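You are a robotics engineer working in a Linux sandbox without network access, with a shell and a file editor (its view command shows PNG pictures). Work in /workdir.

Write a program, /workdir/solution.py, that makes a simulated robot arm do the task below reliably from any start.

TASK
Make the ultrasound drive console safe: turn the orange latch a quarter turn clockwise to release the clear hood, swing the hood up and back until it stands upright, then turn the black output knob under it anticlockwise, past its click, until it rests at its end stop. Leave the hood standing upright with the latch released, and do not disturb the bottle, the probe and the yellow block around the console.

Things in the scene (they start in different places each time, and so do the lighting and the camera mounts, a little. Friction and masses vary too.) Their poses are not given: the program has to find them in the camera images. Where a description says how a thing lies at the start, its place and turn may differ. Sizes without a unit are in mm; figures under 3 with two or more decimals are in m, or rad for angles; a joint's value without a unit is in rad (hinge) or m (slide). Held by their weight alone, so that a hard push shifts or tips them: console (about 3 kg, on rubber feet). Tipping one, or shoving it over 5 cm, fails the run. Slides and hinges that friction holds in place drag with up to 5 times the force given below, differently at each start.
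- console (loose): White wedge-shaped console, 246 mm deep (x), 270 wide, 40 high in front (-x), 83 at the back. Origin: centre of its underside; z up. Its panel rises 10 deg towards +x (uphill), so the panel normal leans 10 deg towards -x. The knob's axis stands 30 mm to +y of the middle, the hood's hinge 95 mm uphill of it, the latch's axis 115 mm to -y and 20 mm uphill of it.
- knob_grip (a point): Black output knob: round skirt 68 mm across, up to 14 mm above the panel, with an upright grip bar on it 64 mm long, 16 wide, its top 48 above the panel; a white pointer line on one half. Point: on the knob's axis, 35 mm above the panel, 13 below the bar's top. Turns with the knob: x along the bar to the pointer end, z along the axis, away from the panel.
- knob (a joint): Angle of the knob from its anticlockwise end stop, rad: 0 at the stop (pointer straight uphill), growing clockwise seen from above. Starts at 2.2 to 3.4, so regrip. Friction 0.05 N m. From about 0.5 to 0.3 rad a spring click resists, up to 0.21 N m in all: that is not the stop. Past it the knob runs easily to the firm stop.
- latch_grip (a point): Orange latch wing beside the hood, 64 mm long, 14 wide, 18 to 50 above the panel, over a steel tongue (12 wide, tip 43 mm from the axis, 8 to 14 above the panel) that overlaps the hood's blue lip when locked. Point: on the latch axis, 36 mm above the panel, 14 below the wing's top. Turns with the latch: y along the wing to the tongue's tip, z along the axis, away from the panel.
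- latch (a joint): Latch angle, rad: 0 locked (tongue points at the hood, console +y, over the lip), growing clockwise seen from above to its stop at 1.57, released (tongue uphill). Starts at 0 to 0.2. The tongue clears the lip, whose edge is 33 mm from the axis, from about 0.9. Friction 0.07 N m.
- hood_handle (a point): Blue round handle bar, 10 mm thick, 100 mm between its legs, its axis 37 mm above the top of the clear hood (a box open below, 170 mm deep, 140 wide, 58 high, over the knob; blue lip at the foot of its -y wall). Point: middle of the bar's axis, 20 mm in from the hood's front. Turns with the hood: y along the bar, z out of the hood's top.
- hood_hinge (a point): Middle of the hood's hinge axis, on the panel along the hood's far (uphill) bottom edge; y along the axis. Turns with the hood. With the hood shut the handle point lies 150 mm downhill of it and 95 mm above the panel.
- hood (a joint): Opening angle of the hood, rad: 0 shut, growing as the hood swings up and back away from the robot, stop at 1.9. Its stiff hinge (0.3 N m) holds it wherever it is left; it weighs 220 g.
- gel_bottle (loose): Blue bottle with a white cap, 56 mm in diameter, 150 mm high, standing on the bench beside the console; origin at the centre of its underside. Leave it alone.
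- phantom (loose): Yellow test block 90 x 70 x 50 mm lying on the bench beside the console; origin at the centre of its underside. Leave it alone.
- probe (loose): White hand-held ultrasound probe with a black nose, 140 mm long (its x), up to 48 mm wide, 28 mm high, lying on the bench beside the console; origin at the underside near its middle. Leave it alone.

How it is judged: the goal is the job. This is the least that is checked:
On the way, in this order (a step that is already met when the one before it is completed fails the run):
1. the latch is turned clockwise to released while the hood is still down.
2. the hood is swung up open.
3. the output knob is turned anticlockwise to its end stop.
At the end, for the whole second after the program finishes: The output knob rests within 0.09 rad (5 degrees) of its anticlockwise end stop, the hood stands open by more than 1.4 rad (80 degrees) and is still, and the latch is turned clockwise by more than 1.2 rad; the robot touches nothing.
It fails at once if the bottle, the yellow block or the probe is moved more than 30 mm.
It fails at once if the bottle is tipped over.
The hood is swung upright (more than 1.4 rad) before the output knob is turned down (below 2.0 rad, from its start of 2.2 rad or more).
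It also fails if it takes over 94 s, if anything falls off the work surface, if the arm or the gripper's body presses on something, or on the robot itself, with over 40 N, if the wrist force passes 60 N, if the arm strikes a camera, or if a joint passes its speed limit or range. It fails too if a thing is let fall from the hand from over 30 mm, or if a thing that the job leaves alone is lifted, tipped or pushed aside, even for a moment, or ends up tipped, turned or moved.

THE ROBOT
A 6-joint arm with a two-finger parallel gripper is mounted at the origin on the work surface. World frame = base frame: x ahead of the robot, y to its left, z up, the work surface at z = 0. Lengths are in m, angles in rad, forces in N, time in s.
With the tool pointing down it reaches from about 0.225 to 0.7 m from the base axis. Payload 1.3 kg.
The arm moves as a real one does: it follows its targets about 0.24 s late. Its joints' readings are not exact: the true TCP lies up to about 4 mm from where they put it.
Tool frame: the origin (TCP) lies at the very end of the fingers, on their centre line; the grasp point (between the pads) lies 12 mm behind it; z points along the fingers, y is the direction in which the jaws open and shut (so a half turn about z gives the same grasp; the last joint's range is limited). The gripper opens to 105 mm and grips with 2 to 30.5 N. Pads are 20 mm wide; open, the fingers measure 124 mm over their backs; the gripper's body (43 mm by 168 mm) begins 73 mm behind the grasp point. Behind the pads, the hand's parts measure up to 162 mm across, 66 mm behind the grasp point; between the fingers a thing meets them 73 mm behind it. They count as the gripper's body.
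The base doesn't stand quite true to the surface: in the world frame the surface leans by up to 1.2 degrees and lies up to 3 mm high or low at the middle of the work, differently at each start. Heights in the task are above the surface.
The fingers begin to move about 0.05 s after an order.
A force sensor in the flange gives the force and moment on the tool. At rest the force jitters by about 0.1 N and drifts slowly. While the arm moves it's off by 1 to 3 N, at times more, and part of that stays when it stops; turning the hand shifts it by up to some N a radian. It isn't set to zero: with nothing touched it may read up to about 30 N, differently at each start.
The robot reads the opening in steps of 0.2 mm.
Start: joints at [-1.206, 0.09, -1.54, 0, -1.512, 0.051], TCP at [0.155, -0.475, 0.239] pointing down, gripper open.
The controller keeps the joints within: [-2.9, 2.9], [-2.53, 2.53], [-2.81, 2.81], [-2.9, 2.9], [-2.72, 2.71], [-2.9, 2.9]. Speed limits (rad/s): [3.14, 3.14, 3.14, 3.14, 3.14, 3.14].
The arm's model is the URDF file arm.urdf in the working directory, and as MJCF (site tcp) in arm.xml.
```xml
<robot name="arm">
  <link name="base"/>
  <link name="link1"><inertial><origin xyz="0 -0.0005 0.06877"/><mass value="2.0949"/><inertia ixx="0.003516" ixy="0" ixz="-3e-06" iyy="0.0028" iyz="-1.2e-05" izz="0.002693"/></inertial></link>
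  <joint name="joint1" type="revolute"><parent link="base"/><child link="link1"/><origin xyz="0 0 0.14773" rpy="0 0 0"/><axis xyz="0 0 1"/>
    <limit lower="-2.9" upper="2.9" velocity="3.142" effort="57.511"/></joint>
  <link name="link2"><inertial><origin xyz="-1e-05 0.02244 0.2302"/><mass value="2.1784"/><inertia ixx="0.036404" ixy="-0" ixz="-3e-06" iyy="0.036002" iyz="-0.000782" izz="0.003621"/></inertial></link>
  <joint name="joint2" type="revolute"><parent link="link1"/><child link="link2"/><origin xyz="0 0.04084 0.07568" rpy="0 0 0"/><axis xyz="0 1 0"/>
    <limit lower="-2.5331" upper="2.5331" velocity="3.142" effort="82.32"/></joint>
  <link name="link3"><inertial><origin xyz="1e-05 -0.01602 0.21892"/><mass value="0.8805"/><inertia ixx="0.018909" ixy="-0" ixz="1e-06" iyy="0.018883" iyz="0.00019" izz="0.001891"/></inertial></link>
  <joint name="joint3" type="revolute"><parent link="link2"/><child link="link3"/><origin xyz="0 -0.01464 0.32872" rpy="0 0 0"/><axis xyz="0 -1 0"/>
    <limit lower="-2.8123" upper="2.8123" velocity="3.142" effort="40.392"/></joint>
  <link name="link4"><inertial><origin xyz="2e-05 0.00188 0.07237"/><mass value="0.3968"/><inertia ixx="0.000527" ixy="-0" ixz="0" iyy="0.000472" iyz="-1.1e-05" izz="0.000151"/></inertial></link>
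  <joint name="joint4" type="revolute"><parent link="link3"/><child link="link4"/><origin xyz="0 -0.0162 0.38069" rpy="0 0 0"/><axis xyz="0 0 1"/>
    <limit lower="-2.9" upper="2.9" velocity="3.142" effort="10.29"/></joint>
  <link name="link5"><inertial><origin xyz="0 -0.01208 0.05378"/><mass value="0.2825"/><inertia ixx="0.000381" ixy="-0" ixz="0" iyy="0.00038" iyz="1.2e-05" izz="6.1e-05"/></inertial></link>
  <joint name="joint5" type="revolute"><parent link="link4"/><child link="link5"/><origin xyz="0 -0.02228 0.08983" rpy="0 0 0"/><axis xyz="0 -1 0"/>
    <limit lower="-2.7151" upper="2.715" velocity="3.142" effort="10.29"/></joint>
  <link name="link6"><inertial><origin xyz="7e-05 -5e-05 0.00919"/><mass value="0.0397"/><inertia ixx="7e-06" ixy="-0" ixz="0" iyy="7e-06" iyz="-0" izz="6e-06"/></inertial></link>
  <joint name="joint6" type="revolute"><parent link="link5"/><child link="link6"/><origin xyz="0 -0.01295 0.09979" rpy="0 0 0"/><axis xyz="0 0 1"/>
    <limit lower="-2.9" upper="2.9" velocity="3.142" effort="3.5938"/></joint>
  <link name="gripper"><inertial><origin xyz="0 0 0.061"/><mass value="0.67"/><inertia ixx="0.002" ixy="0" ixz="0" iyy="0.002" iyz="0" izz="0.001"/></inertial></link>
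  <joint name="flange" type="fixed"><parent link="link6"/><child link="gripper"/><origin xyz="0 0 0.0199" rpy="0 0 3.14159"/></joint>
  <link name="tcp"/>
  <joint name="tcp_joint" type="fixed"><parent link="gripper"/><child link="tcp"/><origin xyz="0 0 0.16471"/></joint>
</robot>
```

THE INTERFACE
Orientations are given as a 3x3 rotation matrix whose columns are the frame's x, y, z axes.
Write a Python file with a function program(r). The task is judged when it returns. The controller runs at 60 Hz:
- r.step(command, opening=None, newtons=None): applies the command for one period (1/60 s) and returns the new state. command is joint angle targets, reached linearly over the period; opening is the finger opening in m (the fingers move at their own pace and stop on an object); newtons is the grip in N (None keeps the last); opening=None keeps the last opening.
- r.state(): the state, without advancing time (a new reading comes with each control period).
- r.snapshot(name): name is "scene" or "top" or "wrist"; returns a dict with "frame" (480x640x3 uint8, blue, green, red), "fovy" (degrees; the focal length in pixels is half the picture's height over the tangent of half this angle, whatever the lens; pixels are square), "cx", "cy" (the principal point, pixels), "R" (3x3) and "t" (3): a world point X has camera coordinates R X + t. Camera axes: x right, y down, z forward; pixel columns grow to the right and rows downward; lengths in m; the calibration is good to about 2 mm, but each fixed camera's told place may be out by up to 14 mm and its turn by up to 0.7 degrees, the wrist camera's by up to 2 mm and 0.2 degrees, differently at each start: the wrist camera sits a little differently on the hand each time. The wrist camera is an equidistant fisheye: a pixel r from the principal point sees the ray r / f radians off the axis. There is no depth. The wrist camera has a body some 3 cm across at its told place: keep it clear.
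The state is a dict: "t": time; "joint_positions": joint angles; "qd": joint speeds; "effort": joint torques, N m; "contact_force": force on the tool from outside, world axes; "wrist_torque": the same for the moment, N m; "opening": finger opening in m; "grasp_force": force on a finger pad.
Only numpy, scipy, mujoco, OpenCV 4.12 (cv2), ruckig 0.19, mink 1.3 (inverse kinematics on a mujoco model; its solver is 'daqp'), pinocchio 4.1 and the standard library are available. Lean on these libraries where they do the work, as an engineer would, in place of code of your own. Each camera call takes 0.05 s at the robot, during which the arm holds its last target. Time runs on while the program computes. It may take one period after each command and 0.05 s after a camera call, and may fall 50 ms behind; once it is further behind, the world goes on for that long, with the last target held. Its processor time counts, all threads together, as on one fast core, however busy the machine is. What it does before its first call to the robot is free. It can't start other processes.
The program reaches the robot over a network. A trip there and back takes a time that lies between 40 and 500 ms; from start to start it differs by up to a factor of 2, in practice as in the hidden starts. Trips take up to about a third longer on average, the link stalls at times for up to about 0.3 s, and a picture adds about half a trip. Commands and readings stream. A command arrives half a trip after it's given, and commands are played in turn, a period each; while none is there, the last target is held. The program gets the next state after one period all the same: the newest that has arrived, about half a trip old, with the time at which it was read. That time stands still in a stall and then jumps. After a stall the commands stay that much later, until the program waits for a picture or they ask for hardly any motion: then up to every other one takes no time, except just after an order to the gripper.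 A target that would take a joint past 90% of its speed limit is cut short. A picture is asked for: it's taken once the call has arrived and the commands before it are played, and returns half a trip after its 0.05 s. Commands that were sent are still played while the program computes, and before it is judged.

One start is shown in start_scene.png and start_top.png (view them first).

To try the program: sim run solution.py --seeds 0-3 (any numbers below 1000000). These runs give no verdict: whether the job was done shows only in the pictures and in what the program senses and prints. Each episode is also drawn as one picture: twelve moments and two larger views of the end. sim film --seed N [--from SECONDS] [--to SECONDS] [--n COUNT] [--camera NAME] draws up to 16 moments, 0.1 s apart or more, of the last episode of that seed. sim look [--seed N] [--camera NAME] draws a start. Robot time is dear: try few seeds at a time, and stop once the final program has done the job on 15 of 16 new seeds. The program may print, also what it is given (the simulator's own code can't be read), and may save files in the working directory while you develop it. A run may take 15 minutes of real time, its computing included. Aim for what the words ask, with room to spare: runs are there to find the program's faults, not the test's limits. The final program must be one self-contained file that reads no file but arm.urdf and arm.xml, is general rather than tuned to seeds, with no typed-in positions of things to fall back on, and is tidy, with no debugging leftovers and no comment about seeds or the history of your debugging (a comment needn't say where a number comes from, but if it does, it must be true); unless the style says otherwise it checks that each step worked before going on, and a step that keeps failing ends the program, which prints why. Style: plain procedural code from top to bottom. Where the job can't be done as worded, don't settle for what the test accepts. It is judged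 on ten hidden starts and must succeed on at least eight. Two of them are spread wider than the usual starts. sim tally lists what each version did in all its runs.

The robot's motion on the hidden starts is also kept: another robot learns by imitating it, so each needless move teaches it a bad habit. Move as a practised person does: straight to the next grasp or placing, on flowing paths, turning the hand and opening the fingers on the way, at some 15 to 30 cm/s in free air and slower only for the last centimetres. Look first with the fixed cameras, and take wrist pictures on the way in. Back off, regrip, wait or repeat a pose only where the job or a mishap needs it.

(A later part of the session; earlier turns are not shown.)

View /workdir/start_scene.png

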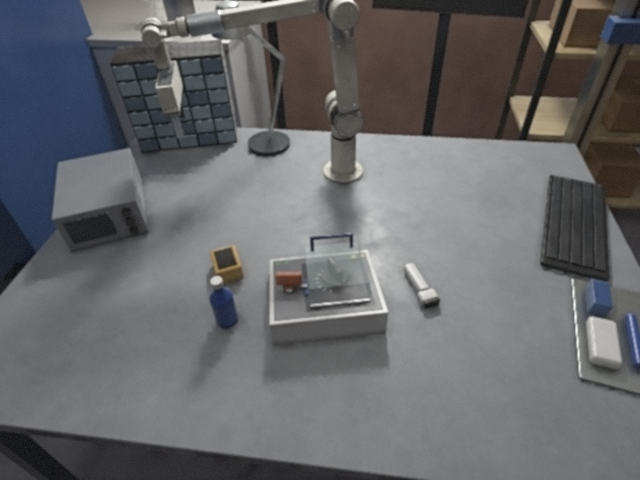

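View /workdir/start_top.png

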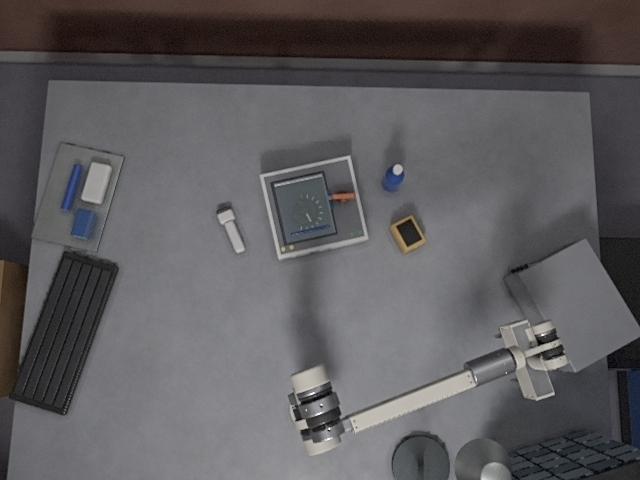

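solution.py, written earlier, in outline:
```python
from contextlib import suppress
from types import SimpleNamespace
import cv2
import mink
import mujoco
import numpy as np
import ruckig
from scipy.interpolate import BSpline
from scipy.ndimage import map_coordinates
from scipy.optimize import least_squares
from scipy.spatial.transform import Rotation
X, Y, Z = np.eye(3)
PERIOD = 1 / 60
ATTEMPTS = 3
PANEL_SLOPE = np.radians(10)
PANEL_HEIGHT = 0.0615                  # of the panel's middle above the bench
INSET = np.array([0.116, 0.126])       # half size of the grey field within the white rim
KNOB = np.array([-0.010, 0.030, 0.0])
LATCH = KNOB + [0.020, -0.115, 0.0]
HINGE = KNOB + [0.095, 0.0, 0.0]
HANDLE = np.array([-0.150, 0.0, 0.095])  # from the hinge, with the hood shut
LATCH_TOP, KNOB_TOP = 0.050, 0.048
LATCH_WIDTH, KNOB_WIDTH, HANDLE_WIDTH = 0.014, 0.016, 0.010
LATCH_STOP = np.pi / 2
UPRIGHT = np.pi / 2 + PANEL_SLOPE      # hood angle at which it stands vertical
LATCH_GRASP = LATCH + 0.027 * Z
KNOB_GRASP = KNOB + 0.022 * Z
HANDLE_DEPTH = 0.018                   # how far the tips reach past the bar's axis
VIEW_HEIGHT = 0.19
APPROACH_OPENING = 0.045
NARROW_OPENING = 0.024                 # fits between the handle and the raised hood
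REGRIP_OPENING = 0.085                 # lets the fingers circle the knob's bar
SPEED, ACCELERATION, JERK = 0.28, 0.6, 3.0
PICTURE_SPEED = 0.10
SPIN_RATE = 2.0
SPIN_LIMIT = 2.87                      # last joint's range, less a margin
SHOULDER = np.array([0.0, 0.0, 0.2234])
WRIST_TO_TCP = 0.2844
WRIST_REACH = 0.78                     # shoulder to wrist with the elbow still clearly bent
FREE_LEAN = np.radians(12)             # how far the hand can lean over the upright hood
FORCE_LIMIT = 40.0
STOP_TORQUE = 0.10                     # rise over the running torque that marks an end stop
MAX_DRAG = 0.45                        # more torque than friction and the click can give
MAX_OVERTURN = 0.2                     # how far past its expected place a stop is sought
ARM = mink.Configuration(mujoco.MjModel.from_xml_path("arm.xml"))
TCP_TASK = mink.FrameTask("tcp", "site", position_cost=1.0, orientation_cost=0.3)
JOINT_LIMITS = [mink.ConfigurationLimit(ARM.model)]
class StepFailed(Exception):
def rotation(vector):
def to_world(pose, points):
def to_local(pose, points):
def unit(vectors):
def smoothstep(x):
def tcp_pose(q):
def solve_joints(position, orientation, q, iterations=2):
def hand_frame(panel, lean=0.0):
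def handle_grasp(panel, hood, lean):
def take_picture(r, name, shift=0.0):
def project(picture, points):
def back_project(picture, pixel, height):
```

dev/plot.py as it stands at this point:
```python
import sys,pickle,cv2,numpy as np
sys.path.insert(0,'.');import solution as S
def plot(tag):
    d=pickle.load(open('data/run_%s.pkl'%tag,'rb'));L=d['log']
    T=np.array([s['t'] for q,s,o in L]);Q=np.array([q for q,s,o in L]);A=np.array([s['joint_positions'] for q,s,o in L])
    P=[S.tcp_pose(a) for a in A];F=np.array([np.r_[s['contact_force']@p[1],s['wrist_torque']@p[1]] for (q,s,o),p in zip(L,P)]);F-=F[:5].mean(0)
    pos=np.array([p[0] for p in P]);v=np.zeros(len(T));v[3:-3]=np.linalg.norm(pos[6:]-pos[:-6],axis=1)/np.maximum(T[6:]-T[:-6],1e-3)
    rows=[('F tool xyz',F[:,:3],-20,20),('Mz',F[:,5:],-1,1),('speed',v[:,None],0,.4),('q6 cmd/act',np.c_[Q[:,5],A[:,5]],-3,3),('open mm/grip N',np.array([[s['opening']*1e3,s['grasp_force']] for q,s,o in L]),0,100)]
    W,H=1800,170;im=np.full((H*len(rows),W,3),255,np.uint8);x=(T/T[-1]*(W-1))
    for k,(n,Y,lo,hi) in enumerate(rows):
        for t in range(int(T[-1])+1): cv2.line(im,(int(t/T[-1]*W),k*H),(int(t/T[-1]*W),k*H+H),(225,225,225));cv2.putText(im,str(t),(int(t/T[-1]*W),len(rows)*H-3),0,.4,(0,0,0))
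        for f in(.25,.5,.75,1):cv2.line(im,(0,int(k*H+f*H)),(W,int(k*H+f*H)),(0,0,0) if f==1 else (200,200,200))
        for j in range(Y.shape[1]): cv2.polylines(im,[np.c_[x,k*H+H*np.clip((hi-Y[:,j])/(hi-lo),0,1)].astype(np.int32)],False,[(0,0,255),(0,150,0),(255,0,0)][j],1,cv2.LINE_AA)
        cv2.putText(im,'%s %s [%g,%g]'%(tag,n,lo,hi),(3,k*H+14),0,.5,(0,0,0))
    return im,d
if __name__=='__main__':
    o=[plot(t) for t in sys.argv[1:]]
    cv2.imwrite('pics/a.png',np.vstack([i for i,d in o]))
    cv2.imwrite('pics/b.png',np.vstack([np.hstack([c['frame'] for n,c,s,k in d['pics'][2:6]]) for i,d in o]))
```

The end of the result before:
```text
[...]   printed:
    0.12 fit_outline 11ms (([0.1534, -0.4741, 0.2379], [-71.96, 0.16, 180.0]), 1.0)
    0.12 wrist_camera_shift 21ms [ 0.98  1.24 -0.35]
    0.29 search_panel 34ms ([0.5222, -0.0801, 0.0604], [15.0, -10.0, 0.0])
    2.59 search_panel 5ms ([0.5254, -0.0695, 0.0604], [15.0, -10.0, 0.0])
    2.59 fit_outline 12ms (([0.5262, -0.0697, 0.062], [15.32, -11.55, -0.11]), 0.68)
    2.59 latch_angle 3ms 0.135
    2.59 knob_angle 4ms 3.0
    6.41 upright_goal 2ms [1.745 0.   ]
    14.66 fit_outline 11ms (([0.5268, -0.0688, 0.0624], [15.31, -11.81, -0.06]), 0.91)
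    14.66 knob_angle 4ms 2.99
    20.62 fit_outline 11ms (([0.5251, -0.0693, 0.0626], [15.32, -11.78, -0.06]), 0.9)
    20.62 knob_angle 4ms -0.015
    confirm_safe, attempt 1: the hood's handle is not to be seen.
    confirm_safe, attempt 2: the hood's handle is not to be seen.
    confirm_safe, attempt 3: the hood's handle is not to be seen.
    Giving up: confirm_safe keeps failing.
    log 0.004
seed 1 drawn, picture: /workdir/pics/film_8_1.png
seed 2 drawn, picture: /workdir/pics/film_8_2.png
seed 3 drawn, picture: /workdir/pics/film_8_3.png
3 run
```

```bash
cd /workdir; sed -i "s/-20,20/-40,40/" dev/plot.py; python dev/plot.py 0.036 0.004; python - <<'E'
import sys,pickle,cv2,numpy as np
sys.path.insert(0,'.');import solution as S
class F:
    def __init__(s,c):s.c=c
    def snapshot(s,n):return s.c
out=[]
for t in('0.036','0.006','0.004'):
    d=pickle.load(open('data/run_%s.pkl'%t,'rb'));p=S.search_panel(S.take_picture(F(d['pics'][1][1]),'top'),np.radians(np.arange(-90,91)))
    pic=S.take_picture(F(d['pics'][-1][1]),'top');c=S.project(pic,S.to_world(p,S.HINGE)).astype(int)
    a=pic['frame'].copy();b=cv2.cvtColor(cv2.multiply(S.blueness(pic),5),cv2.COLOR_GRAY2BGR)
    out.append(np.vstack([cv2.resize(i[c[1]-70:c[1]+50,c[0]-70:c[0]+70],None,fx=4,fy=4,interpolation=cv2.INTER_CUBIC) for i in(a,b)]))
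    for ang in(1.5,1.745):
        x=S.project(pic,S.to_world(p,S.HINGE+S.rotation(ang*S.Y)@S.HANDLE));cv2.circle(out[-1],tuple(((x-c+70.5)*4).astype(int)),3,(0,0,255),-1)
cv2.imwrite('pics/c.png',np.hstack(out))
E
```

View /workdir/pics/a.png

View /workdir/pics/c.png

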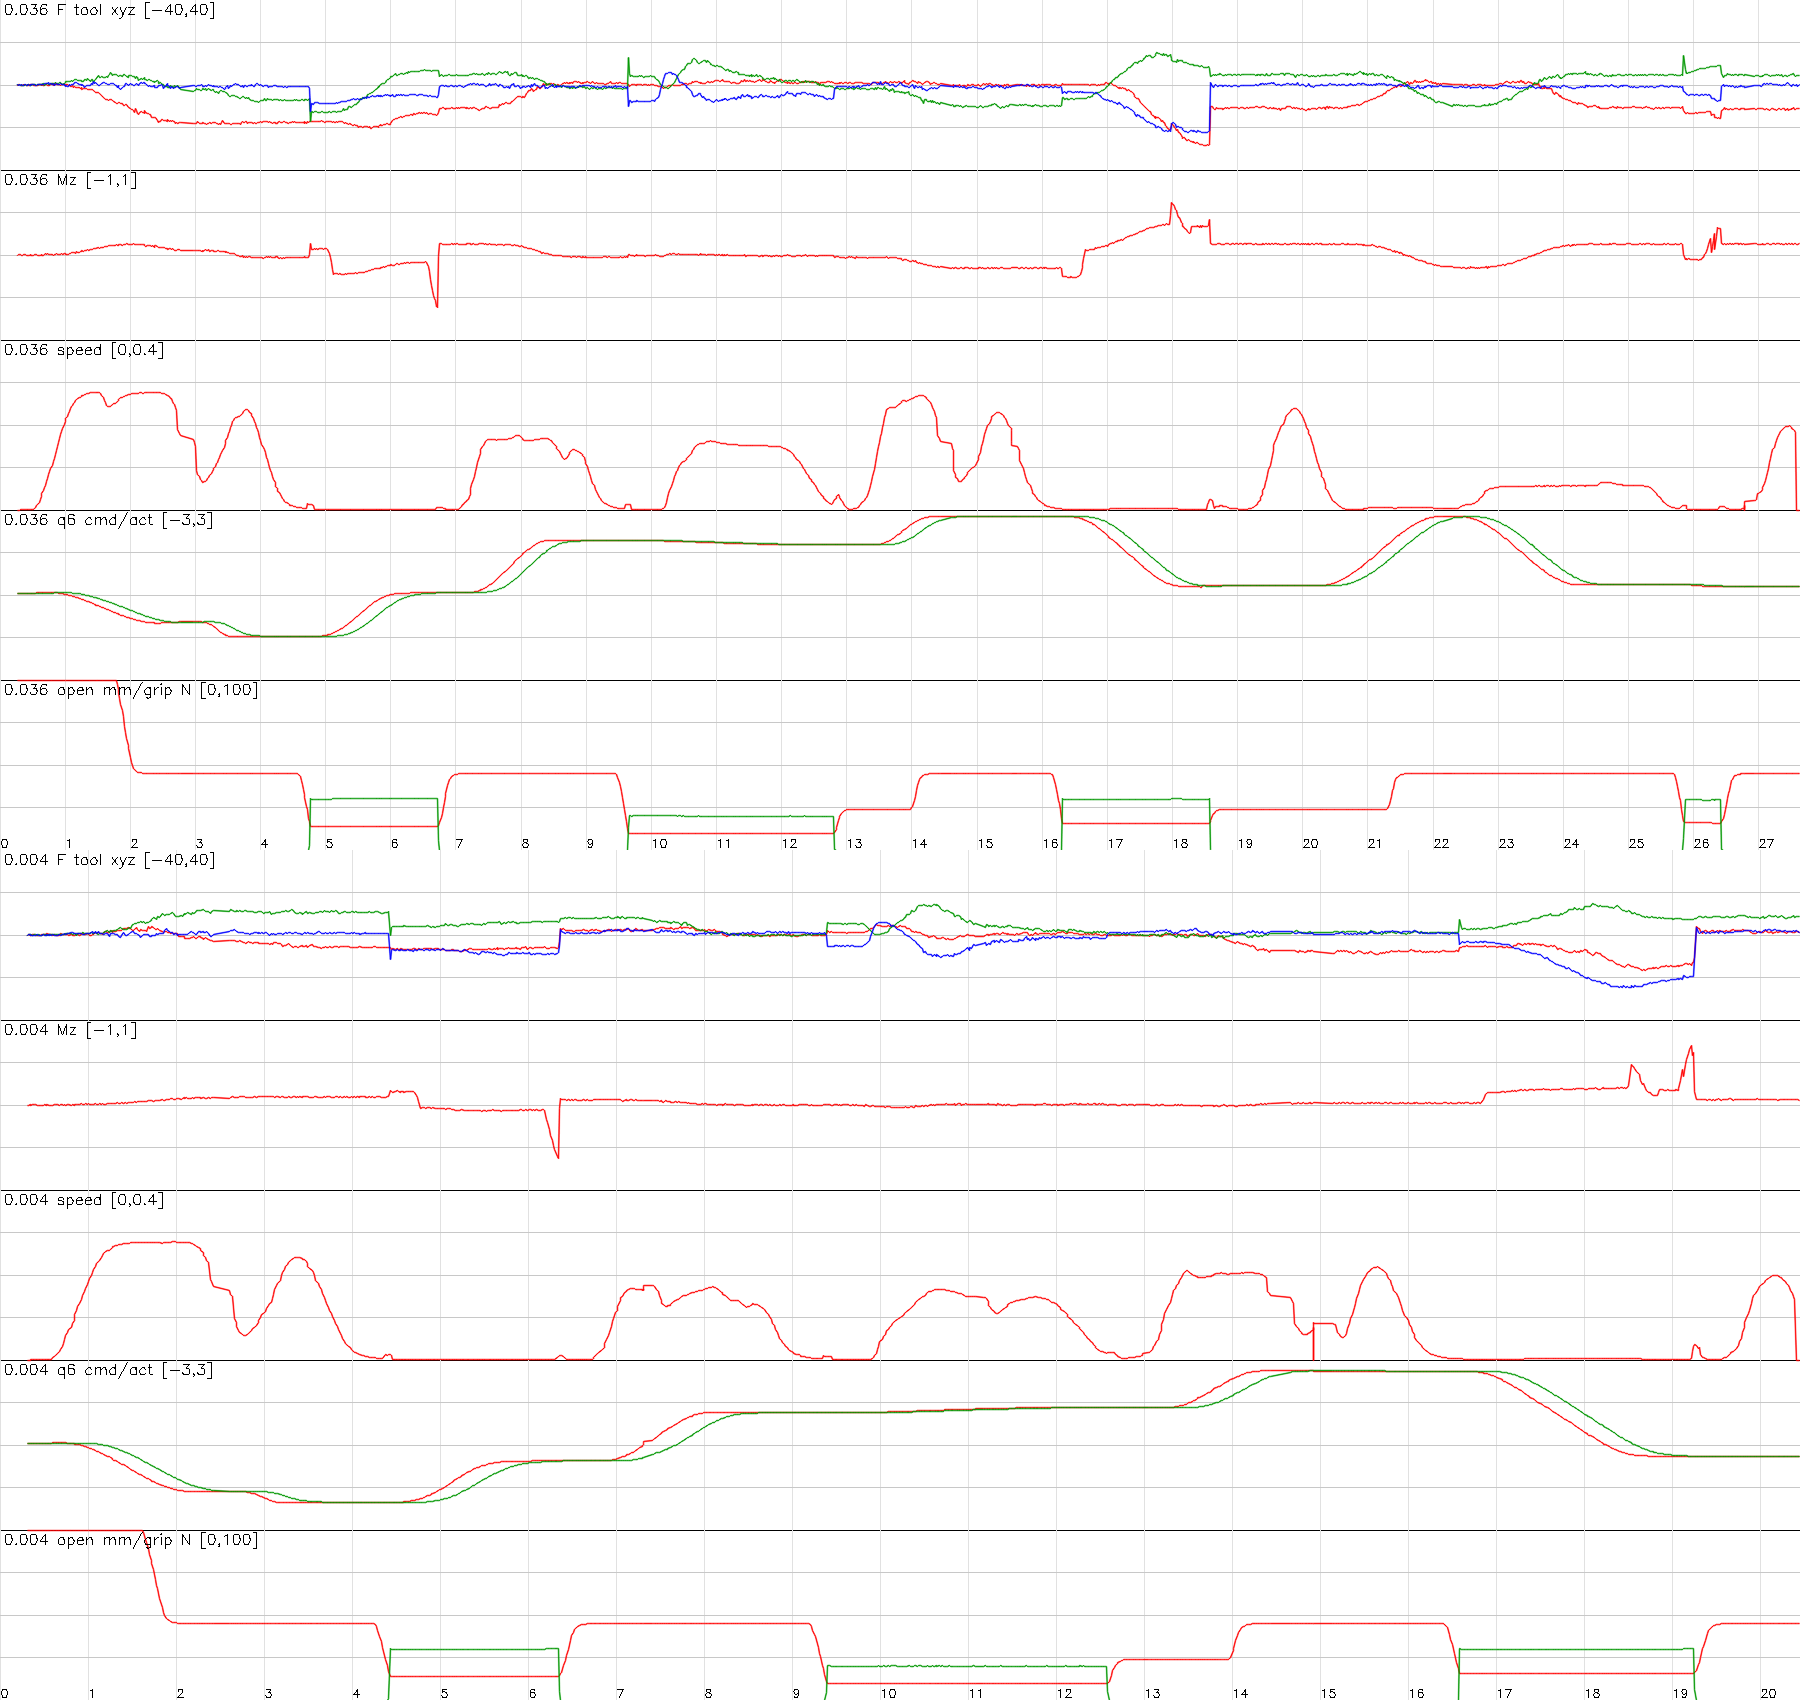

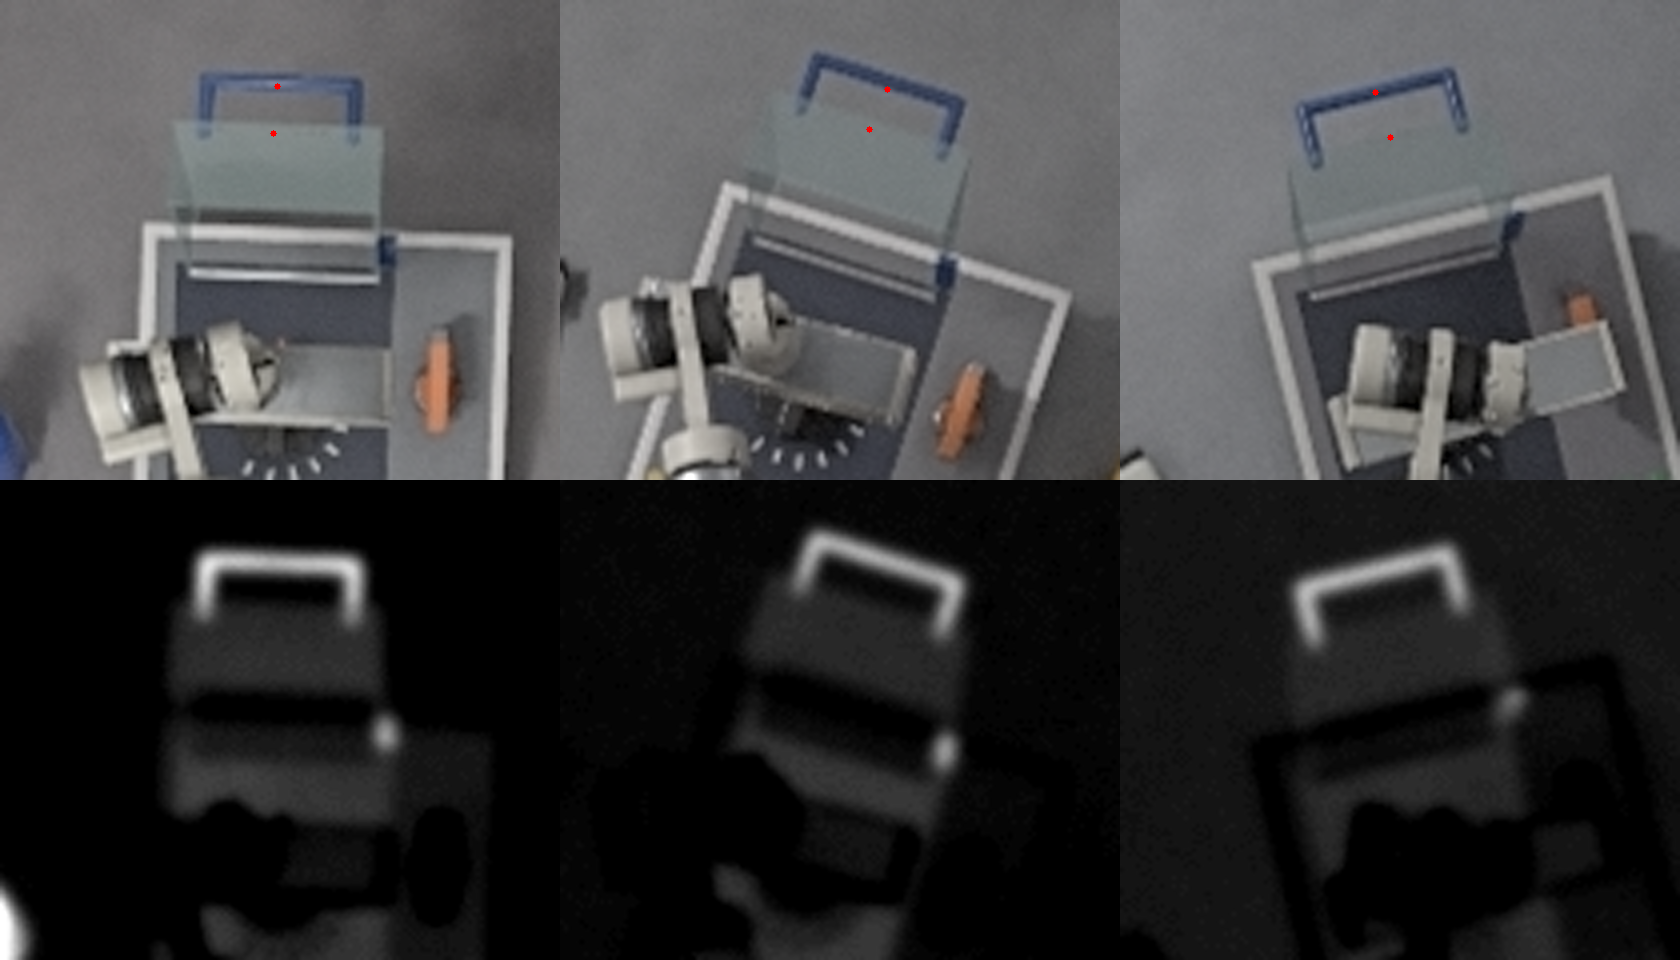

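```bash
cd /workdir; cat > dev/force.py <<'E'
import sys,pickle,numpy as np
sys.path.insert(0,'.');import solution as S
np.set_printoptions(precision=2,suppress=True,linewidth=170)
for tag in sys.argv[1:]:
    d=pickle.load(open('data/run_%s.pkl'%tag,'rb'));L=d['log']
    T=np.array([s['t'] for q,s,o in L]);P=[S.tcp_pose(s['joint_positions']) for q,s,o in L];R=np.array([p[1] for p in P])
    F=np.array([s['contact_force'] for q,s,o in L]);M=np.array([s['wrist_torque'] for q,s,o in L]);free=np.array([s['opening']>.022 for q,s,o in L])
    A=np.concatenate([R,np.tile(np.eye(3),(len(R),1,1))],2)
    x=np.linalg.lstsq(A[free].reshape(-1,6),F[free].ravel(),rcond=None)[0];res=F-A@x
    print(tag,'b,c',x,'rms',res[free].std(0),'max',abs(res[free]).max(0))
    y=np.linalg.lstsq(A[free].reshape(-1,6),M[free].ravel(),rcond=None)[0];print(' M',y,(M-A@y)[free].std(0))
    for k in range(0,len(L),12):
        if not free[k]:
            print('  %.2f'%T[k],'q6 %.2f'%L[k][1]['joint_positions'][5],'F',res[k],'dev mm',(P[k][0]-S.tcp_pose(L[k][0])[0])*1e3 if abs(L[k][1]['opening']-.01)>.002 else '', 'qerr mrad',(L[k][1]['joint_positions']-L[k][0])[:5]*1e3)
E
python dev/force.py 0.036 0.004; python dev/force.py 0.003 0.006 | grep -v '^  '
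```

```text
0.036 b,c [ 6.42 -2.24 -2.36 -2.12 -9.14 -8.91] rms [0.46 0.42 0.59] max [2.48 1.58 2.08]
 M [ 0.04 -0.06  0.03 -0.04  0.09  0.03] [0.02 0.02 0.1 ]
  4.85 q6 -1.47 F [-6.51  1.18  6.93] dev mm [-1.01  0.1   0.06] qerr mrad [ 0.02 -0.64 -0.25  0.34 -3.48]
  5.06 q6 -1.47 F [-6.76  1.18  7.45] dev mm [-1.01  0.1   0.06] qerr mrad [ 0.02 -0.63 -0.25  0.34 -3.48]
  5.26 q6 -1.42 F [-6.4   1.38  6.16] dev mm [-0.99  0.1   0.07] qerr mrad [ 0.04 -0.62 -0.22  0.29 -3.44]
  5.46 q6 -1.26 F [-4.92  0.31  5.53] dev mm [-0.87  0.07  0.1 ] qerr mrad [ 0.02 -0.61 -0.18  0.24 -3.11]
  5.66 q6 -0.96 F [-3.86 -0.37  5.06] dev mm [-0.66 -0.03  0.14] qerr mrad [-0.13 -0.59 -0.14  0.18 -2.41]
  5.85 q6 -0.62 F [-3.24 -1.05  4.21] dev mm [-0.47 -0.23  0.19] qerr mrad [-0.48 -0.58 -0.1   0.13 -1.73]
  6.06 q6 -0.27 F [-2.31 -2.07  4.4 ] dev mm [-0.35 -0.5   0.21] qerr mrad [-0.94 -0.57 -0.08  0.07 -1.3 ]
  6.26 q6 -0.06 F [-2.6  -1.33  3.99] dev mm [-0.33 -0.68  0.23] qerr mrad [-1.2  -0.57 -0.07 -0.08 -1.18]
  6.46 q6 0.03 F [-2.74 -1.89  3.72] dev mm [-0.33 -0.76  0.23] qerr mrad [-1.31 -0.57 -0.08 -0.15 -1.17]
  6.66 q6 0.07 F [-3.72 -1.73  4.37] dev mm [-0.31 -0.78  0.22] qerr mrad [-1.27 -0.58 -0.14 -0.35 -1.01]
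  9.66 q6 1.92 F [-15.68   1.82   7.33] dev mm  qerr mrad [ 0.58 -0.58 -0.39  0.78 -3.18]
  9.85 q6 1.92 F [-6.96  1.38  6.17] dev mm  qerr mrad [ 1.01 -0.73 -2.79  0.5  -0.98]
  10.05 q6 1.92 F [-6.7   1.6   6.27] dev mm  qerr mrad [  3.53  -3.78 -22.8   -0.42  15.83]
  10.25 q6 1.91 F [ 0.89  1.49 -6.  ] dev mm  qerr mrad [  9.93 -12.9  -66.54  -2.43  44.79]
  10.45 q6 1.91 F [-6.98  1.8  -2.72] dev mm  qerr mrad [  16.16  -36.64 -109.74   -3.17   61.12]
  10.66 q6 1.89 F [-14.76   0.62   2.77] dev mm  qerr mrad [  20.26  -65.92 -138.04   -3.41   59.78]
  10.86 q6 1.88 F [-13.17   0.78   4.75] dev mm  qerr mrad [  21.82  -90.44 -153.08   -4.43   55.64]
  11.06 q6 1.86 F [-11.5   -0.09   5.1 ] dev mm  qerr mrad [  21.77 -110.26 -161.88   -5.13   50.32]
  11.26 q6 1.85 F [-8.12  0.17  4.69] dev mm  qerr mrad [  20.96 -125.53 -168.75   -5.3    45.16]
  11.46 q6 1.83 F [-6.89 -0.24  3.97] dev mm  qerr mrad [  19.62 -137.45 -173.79   -5.26   40.31]
  11.66 q6 1.82 F [-6.35 -0.88  4.17] dev mm  qerr mrad [  17.9  -146.56 -176.97   -5.13   35.85]
  11.86 q6 1.81 F [-5.55 -0.01  4.12] dev mm  qerr mrad [  15.84 -152.06 -176.9    -4.91   31.41]
  12.06 q6 1.79 F [-4.42  0.08  3.47] dev mm  qerr mrad [  12.42 -137.93 -155.11   -4.35   24.27]
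  12.26 q6 1.79 F [-4.23  0.65  2.78] dev mm  qerr mrad [   7.84  -96.39 -104.57   -3.5    14.68]
  12.46 q6 1.78 F [-3.66  0.02  3.17] dev mm  qerr mrad [  3.69 -46.36 -46.71  -2.71   6.03]
  12.65 q6 1.78 F [-2.12  0.14  5.01] dev mm  qerr mrad [  1.01 -14.97 -11.49  -1.47   2.55]
  12.85 q6 1.78 F [-0.25  0.53  0.13] dev mm [0.16 0.04 2.38] qerr mrad [ 0.17 -4.1  -1.44 -0.38  1.66]
  16.40 q6 2.77 F [-2.5   2.56  2.31] dev mm [0.03 0.19 0.38] qerr mrad [ 0.16 -0.56  0.22  0.38 -0.4 ]
  16.61 q6 2.77 F [-2.79  2.74  2.44] dev mm [0.03 0.19 0.38] qerr mrad [ 0.16 -0.57  0.22  0.39 -0.4 ]
  16.81 q6 2.72 F [-3.8   4.21  2.84] dev mm [-0.    0.24  0.36] qerr mrad [ 0.19 -0.57  0.2   0.54 -0.44]
  17.01 q6 2.56 F [-6.08  5.2   5.24] dev mm [-0.15  0.48  0.31] qerr mrad [ 0.28 -0.63  0.12  1.45 -0.6 ]
  17.20 q6 2.28 F [-9.32  6.85  6.8 ] dev mm [-0.58  0.77  0.21] qerr mrad [ 0.49 -0.7   0.03  2.63 -1.7 ]
  17.41 q6 1.89 F [-13.18   6.17  10.14] dev mm [-1.28  0.98  0.05] qerr mrad [ 1.03 -0.79 -0.19  2.95 -3.71]
  17.61 q6 1.50 F [-17.5    6.14  14.04] dev mm [-2.02  0.88 -0.11] qerr mrad [ 1.17 -0.88 -0.41  2.97 -6.03]
  17.81 q6 1.10 F [-18.94   1.92  16.83] dev mm [-2.68  0.55 -0.25] qerr mrad [ 1.03 -0.96 -0.63  2.67 -8.25]
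  18.00 q6 0.75 F [-15.62  -0.26  15.38] dev mm [-2.9   0.03 -0.31] qerr mrad [ 0.86 -0.92 -0.75  1.14 -9.31]
  18.20 q6 0.48 F [-19.38  -1.77  18.53] dev mm [-2.99 -0.44 -0.36] qerr mrad [ 0.46 -0.99 -0.99  0.26 -9.63]
  18.40 q6 0.35 F [-19.73  -2.32  18.34] dev mm [-3.01 -0.7  -0.36] qerr mrad [ 0.14 -1.01 -1.03 -0.06 -9.82]
  18.60 q6 0.31 F [ 1.54  0.51 -1.58] dev mm [ 1.77  0.18 -0.22] qerr mrad [-0.22  0.88 -0.13 -0.63  6.95]
  25.94 q6 0.35 F [-3.33 -0.74  3.91] dev mm [ 0.02 -0.91  0.34] qerr mrad [-0.63 -0.58 -0.08 -2.28 -0.9 ]
  26.15 q6 0.35 F [-2.98 -2.58  3.57] dev mm [-0.   -0.86  0.33] qerr mrad [-0.72 -0.59 -0.06 -1.85 -0.91]
  26.34 q6 0.33 F [-5.45 -3.39  5.47] dev mm [-0.12 -0.84  0.29] qerr mrad [-0.97 -0.63 -0.11 -1.06 -1.17]
0.004 b,c [-0.96 -1.71  1.69  5.51 -1.88  2.04] rms [0.5  0.45 0.61] max [1.71 2.2  2.2 ]
 M [ 0.03 -0.01  0.05 -0.05  0.01  0.06] [0.01 0.03 0.04]
  4.47 q6 -2.03 F [-7.84 -1.68  6.54] dev mm [-0.93 -0.2   0.04] qerr mrad [-0.38 -0.53 -0.28 -1.09 -2.84]
  4.67 q6 -2.03 F [-8.22 -2.14  7.11] dev mm [-0.94 -0.19  0.04] qerr mrad [-0.36 -0.56 -0.32 -1.12 -2.81]
  4.88 q6 -2.00 F [-8.03 -1.9   6.85] dev mm [-0.94 -0.18  0.03] qerr mrad [-0.34 -0.56 -0.32 -1.15 -2.82]
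  5.08 q6 -1.87 F [-7.85 -2.67  6.98] dev mm [-0.96 -0.19  0.03] qerr mrad [-0.35 -0.56 -0.34 -1.17 -2.84]
  5.28 q6 -1.60 F [-8.59 -2.24  6.48] dev mm [-0.98 -0.18  0.02] qerr mrad [-0.35 -0.58 -0.37 -1.17 -2.9 ]
  5.47 q6 -1.26 F [-10.12  -1.27   7.21] dev mm [-1.01 -0.16  0.01] qerr mrad [-0.34 -0.59 -0.41 -1.15 -2.97]
  5.67 q6 -0.93 F [-9.49 -1.35  8.66] dev mm [-1.05 -0.13 -0.  ] qerr mrad [-0.33 -0.6  -0.41 -1.12 -3.13]
  5.88 q6 -0.71 F [-10.14   0.05   7.73] dev mm [-1.07 -0.11 -0.01] qerr mrad [-0.31 -0.6  -0.42 -1.08 -3.21]
  6.08 q6 -0.62 F [-9.83 -0.68  8.4 ] dev mm [-1.08 -0.09 -0.01] qerr mrad [-0.3  -0.59 -0.42 -1.06 -3.24]
  6.28 q6 -0.58 F [-9.84 -0.67  7.89] dev mm [-1.08 -0.09 -0.01] qerr mrad [-0.27 -0.6  -0.42 -1.12 -3.26]
  9.48 q6 1.14 F [-6.17 -2.85  5.5 ] dev mm  qerr mrad [-0.18 -0.41 -0.32 -1.36 -2.2 ]
  9.68 q6 1.14 F [-6.04 -2.67  5.08] dev mm  qerr mrad [-1.37 -0.71 -7.33 -0.81  4.4 ]
  9.88 q6 1.14 F [-2.41 -3.37  3.22] dev mm  qerr mrad [ -6.42  -4.3  -36.05   1.33  28.68]
  10.07 q6 1.15 F [ 0.96 -3.9  -4.82] dev mm  qerr mrad [-15.07 -16.69 -79.46   3.98  54.8 ]
  10.28 q6 1.16 F [-6.84 -5.81 -0.69] dev mm  qerr mrad [ -22.89  -43.7  -116.58    4.98   62.08]
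  10.48 q6 1.17 F [-14.59  -4.37   4.79] dev mm  qerr mrad [ -28.04  -72.13 -139.77    5.11   54.66]
  10.68 q6 1.19 F [-15.16  -2.63   8.35] dev mm  qerr mrad [ -30.1   -98.51 -152.61    6.19   46.58]
  10.88 q6 1.22 F [-10.81  -1.77   8.15] dev mm  qerr mrad [ -29.29 -117.12 -157.06    6.8    39.35]
  11.08 q6 1.24 F [-6.63 -1.1   4.9 ] dev mm  qerr mrad [ -27.06 -126.69 -156.76    6.55   31.78]
  11.28 q6 1.26 F [-4.54 -1.46  3.14] dev mm  qerr mrad [ -26.43 -141.79 -166.31    6.54   26.59]
  11.47 q6 1.27 F [-4.74 -1.44  3.06] dev mm  qerr mrad [ -27.28 -165.78 -185.98    6.58   21.64]
  11.68 q6 1.29 F [-3.57 -2.13  2.75] dev mm  qerr mrad [ -24.57 -170.32 -182.53    6.12   13.85]
  11.88 q6 1.30 F [-1.75 -1.23  2.31] dev mm  qerr mrad [ -17.85 -140.49 -143.45    4.83    5.12]
  12.07 q6 1.31 F [-1.89 -1.98  1.49] dev mm  qerr mrad [-10.67 -92.98 -91.39   3.41   0.27]
  12.28 q6 1.32 F [-2.14 -1.04  1.97] dev mm  qerr mrad [ -4.13 -40.44 -38.44   1.87  -0.91]
  12.47 q6 1.32 F [-1.95 -0.9   2.15] dev mm  qerr mrad [ -0.76 -11.47 -10.22   0.89  -0.85]
  12.68 q6 1.32 F [-0.2   0.01 -0.14] dev mm [-0.99  0.47 -0.39] qerr mrad [ 0.41 -1.87 -3.13  0.76 -0.27]
  16.69 q6 2.61 F [-3.86  0.19  3.53] dev mm [-0.    0.34  0.36] qerr mrad [ 0.26 -0.63  0.19  0.85 -0.73]
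  16.89 q6 2.61 F [-4.3   0.47  3.69] dev mm [-0.    0.35  0.36] qerr mrad [ 0.26 -0.64  0.19  0.87 -0.73]
  17.08 q6 2.56 F [-4.16  2.03  5.08] dev mm [-0.02  0.4   0.35] qerr mrad [ 0.3  -0.65  0.17  0.97 -0.79]
  17.29 q6 2.40 F [-6.84  2.83  7.25] dev mm [-0.15  0.65  0.31] qerr mrad [ 0.73 -0.72  0.04  1.08 -1.11]
  17.48 q6 2.13 F [-8.93  3.93  8.95] dev mm [-0.48  1.01  0.24] qerr mrad [ 1.31 -0.76 -0.    1.17 -2.35]
  17.69 q6 1.73 F [-11.96   4.49  13.45] dev mm [-1.1   1.35  0.09] qerr mrad [ 1.76 -0.84 -0.15  1.34 -4.47]
  17.88 q6 1.35 F [-16.4    4.41  15.17] dev mm [-1.76  1.43 -0.07] qerr mrad [ 1.78 -0.92 -0.34  1.28 -6.56]
  18.08 q6 0.96 F [-19.74   1.5   18.9 ] dev mm [-2.42  1.28 -0.25] qerr mrad [ 1.65 -0.99 -0.59  0.64 -8.51]
  18.29 q6 0.54 F [-21.53  -0.27  20.92] dev mm [-2.97  0.82 -0.41] qerr mrad [ 1.53 -1.03 -0.87 -1.28 -9.96]
  18.48 q6 0.17 F [-22.86  -2.08  21.77] dev mm [-3.27  0.21 -0.51] qerr mrad [  0.75  -1.05  -1.06  -2.32 -10.56]
  18.68 q6 -0.13 F [-22.83  -3.29  20.6 ] dev mm [-3.37 -0.37 -0.55] qerr mrad [ -0.12  -1.03  -1.15  -2.95 -10.59]
  18.88 q6 -0.31 F [-20.53  -4.23  18.67] dev mm [-3.34 -0.69 -0.54] qerr mrad [ -0.46  -0.99  -1.13  -3.54 -10.44]
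  19.08 q6 -0.38 F [-19.85  -4.85  18.32] dev mm [-3.33 -0.82 -0.53] qerr mrad [ -0.7   -0.98  -1.11  -3.56 -10.37]
  19.28 q6 -0.40 F [ 2.34  1.59 -1.95] dev mm [-1.46 -0.46 -0.66] qerr mrad [-0.33 -0.19 -1.29 -1.88 -3.04]
0.003 b,c [ -8.94  -4.92   3.36   5.55   5.52 -22.63] rms [0.44 0.44 0.55] max [1.98 1.64 1.93]
 M [-0.04 -0.38  0.06  0.16 -0.01  0.17] [0.02 0.06 0.03]
0.006 b,c [  1.79  -1.66   0.81  -3.14  -4.71 -21.36] rms [0.49 0.51 0.62] max [1.56 1.85 2.27]
 M [ 0.33  0.02 -0.01  0.06  0.02 -0.04] [0.01 0.02 0.07]
```

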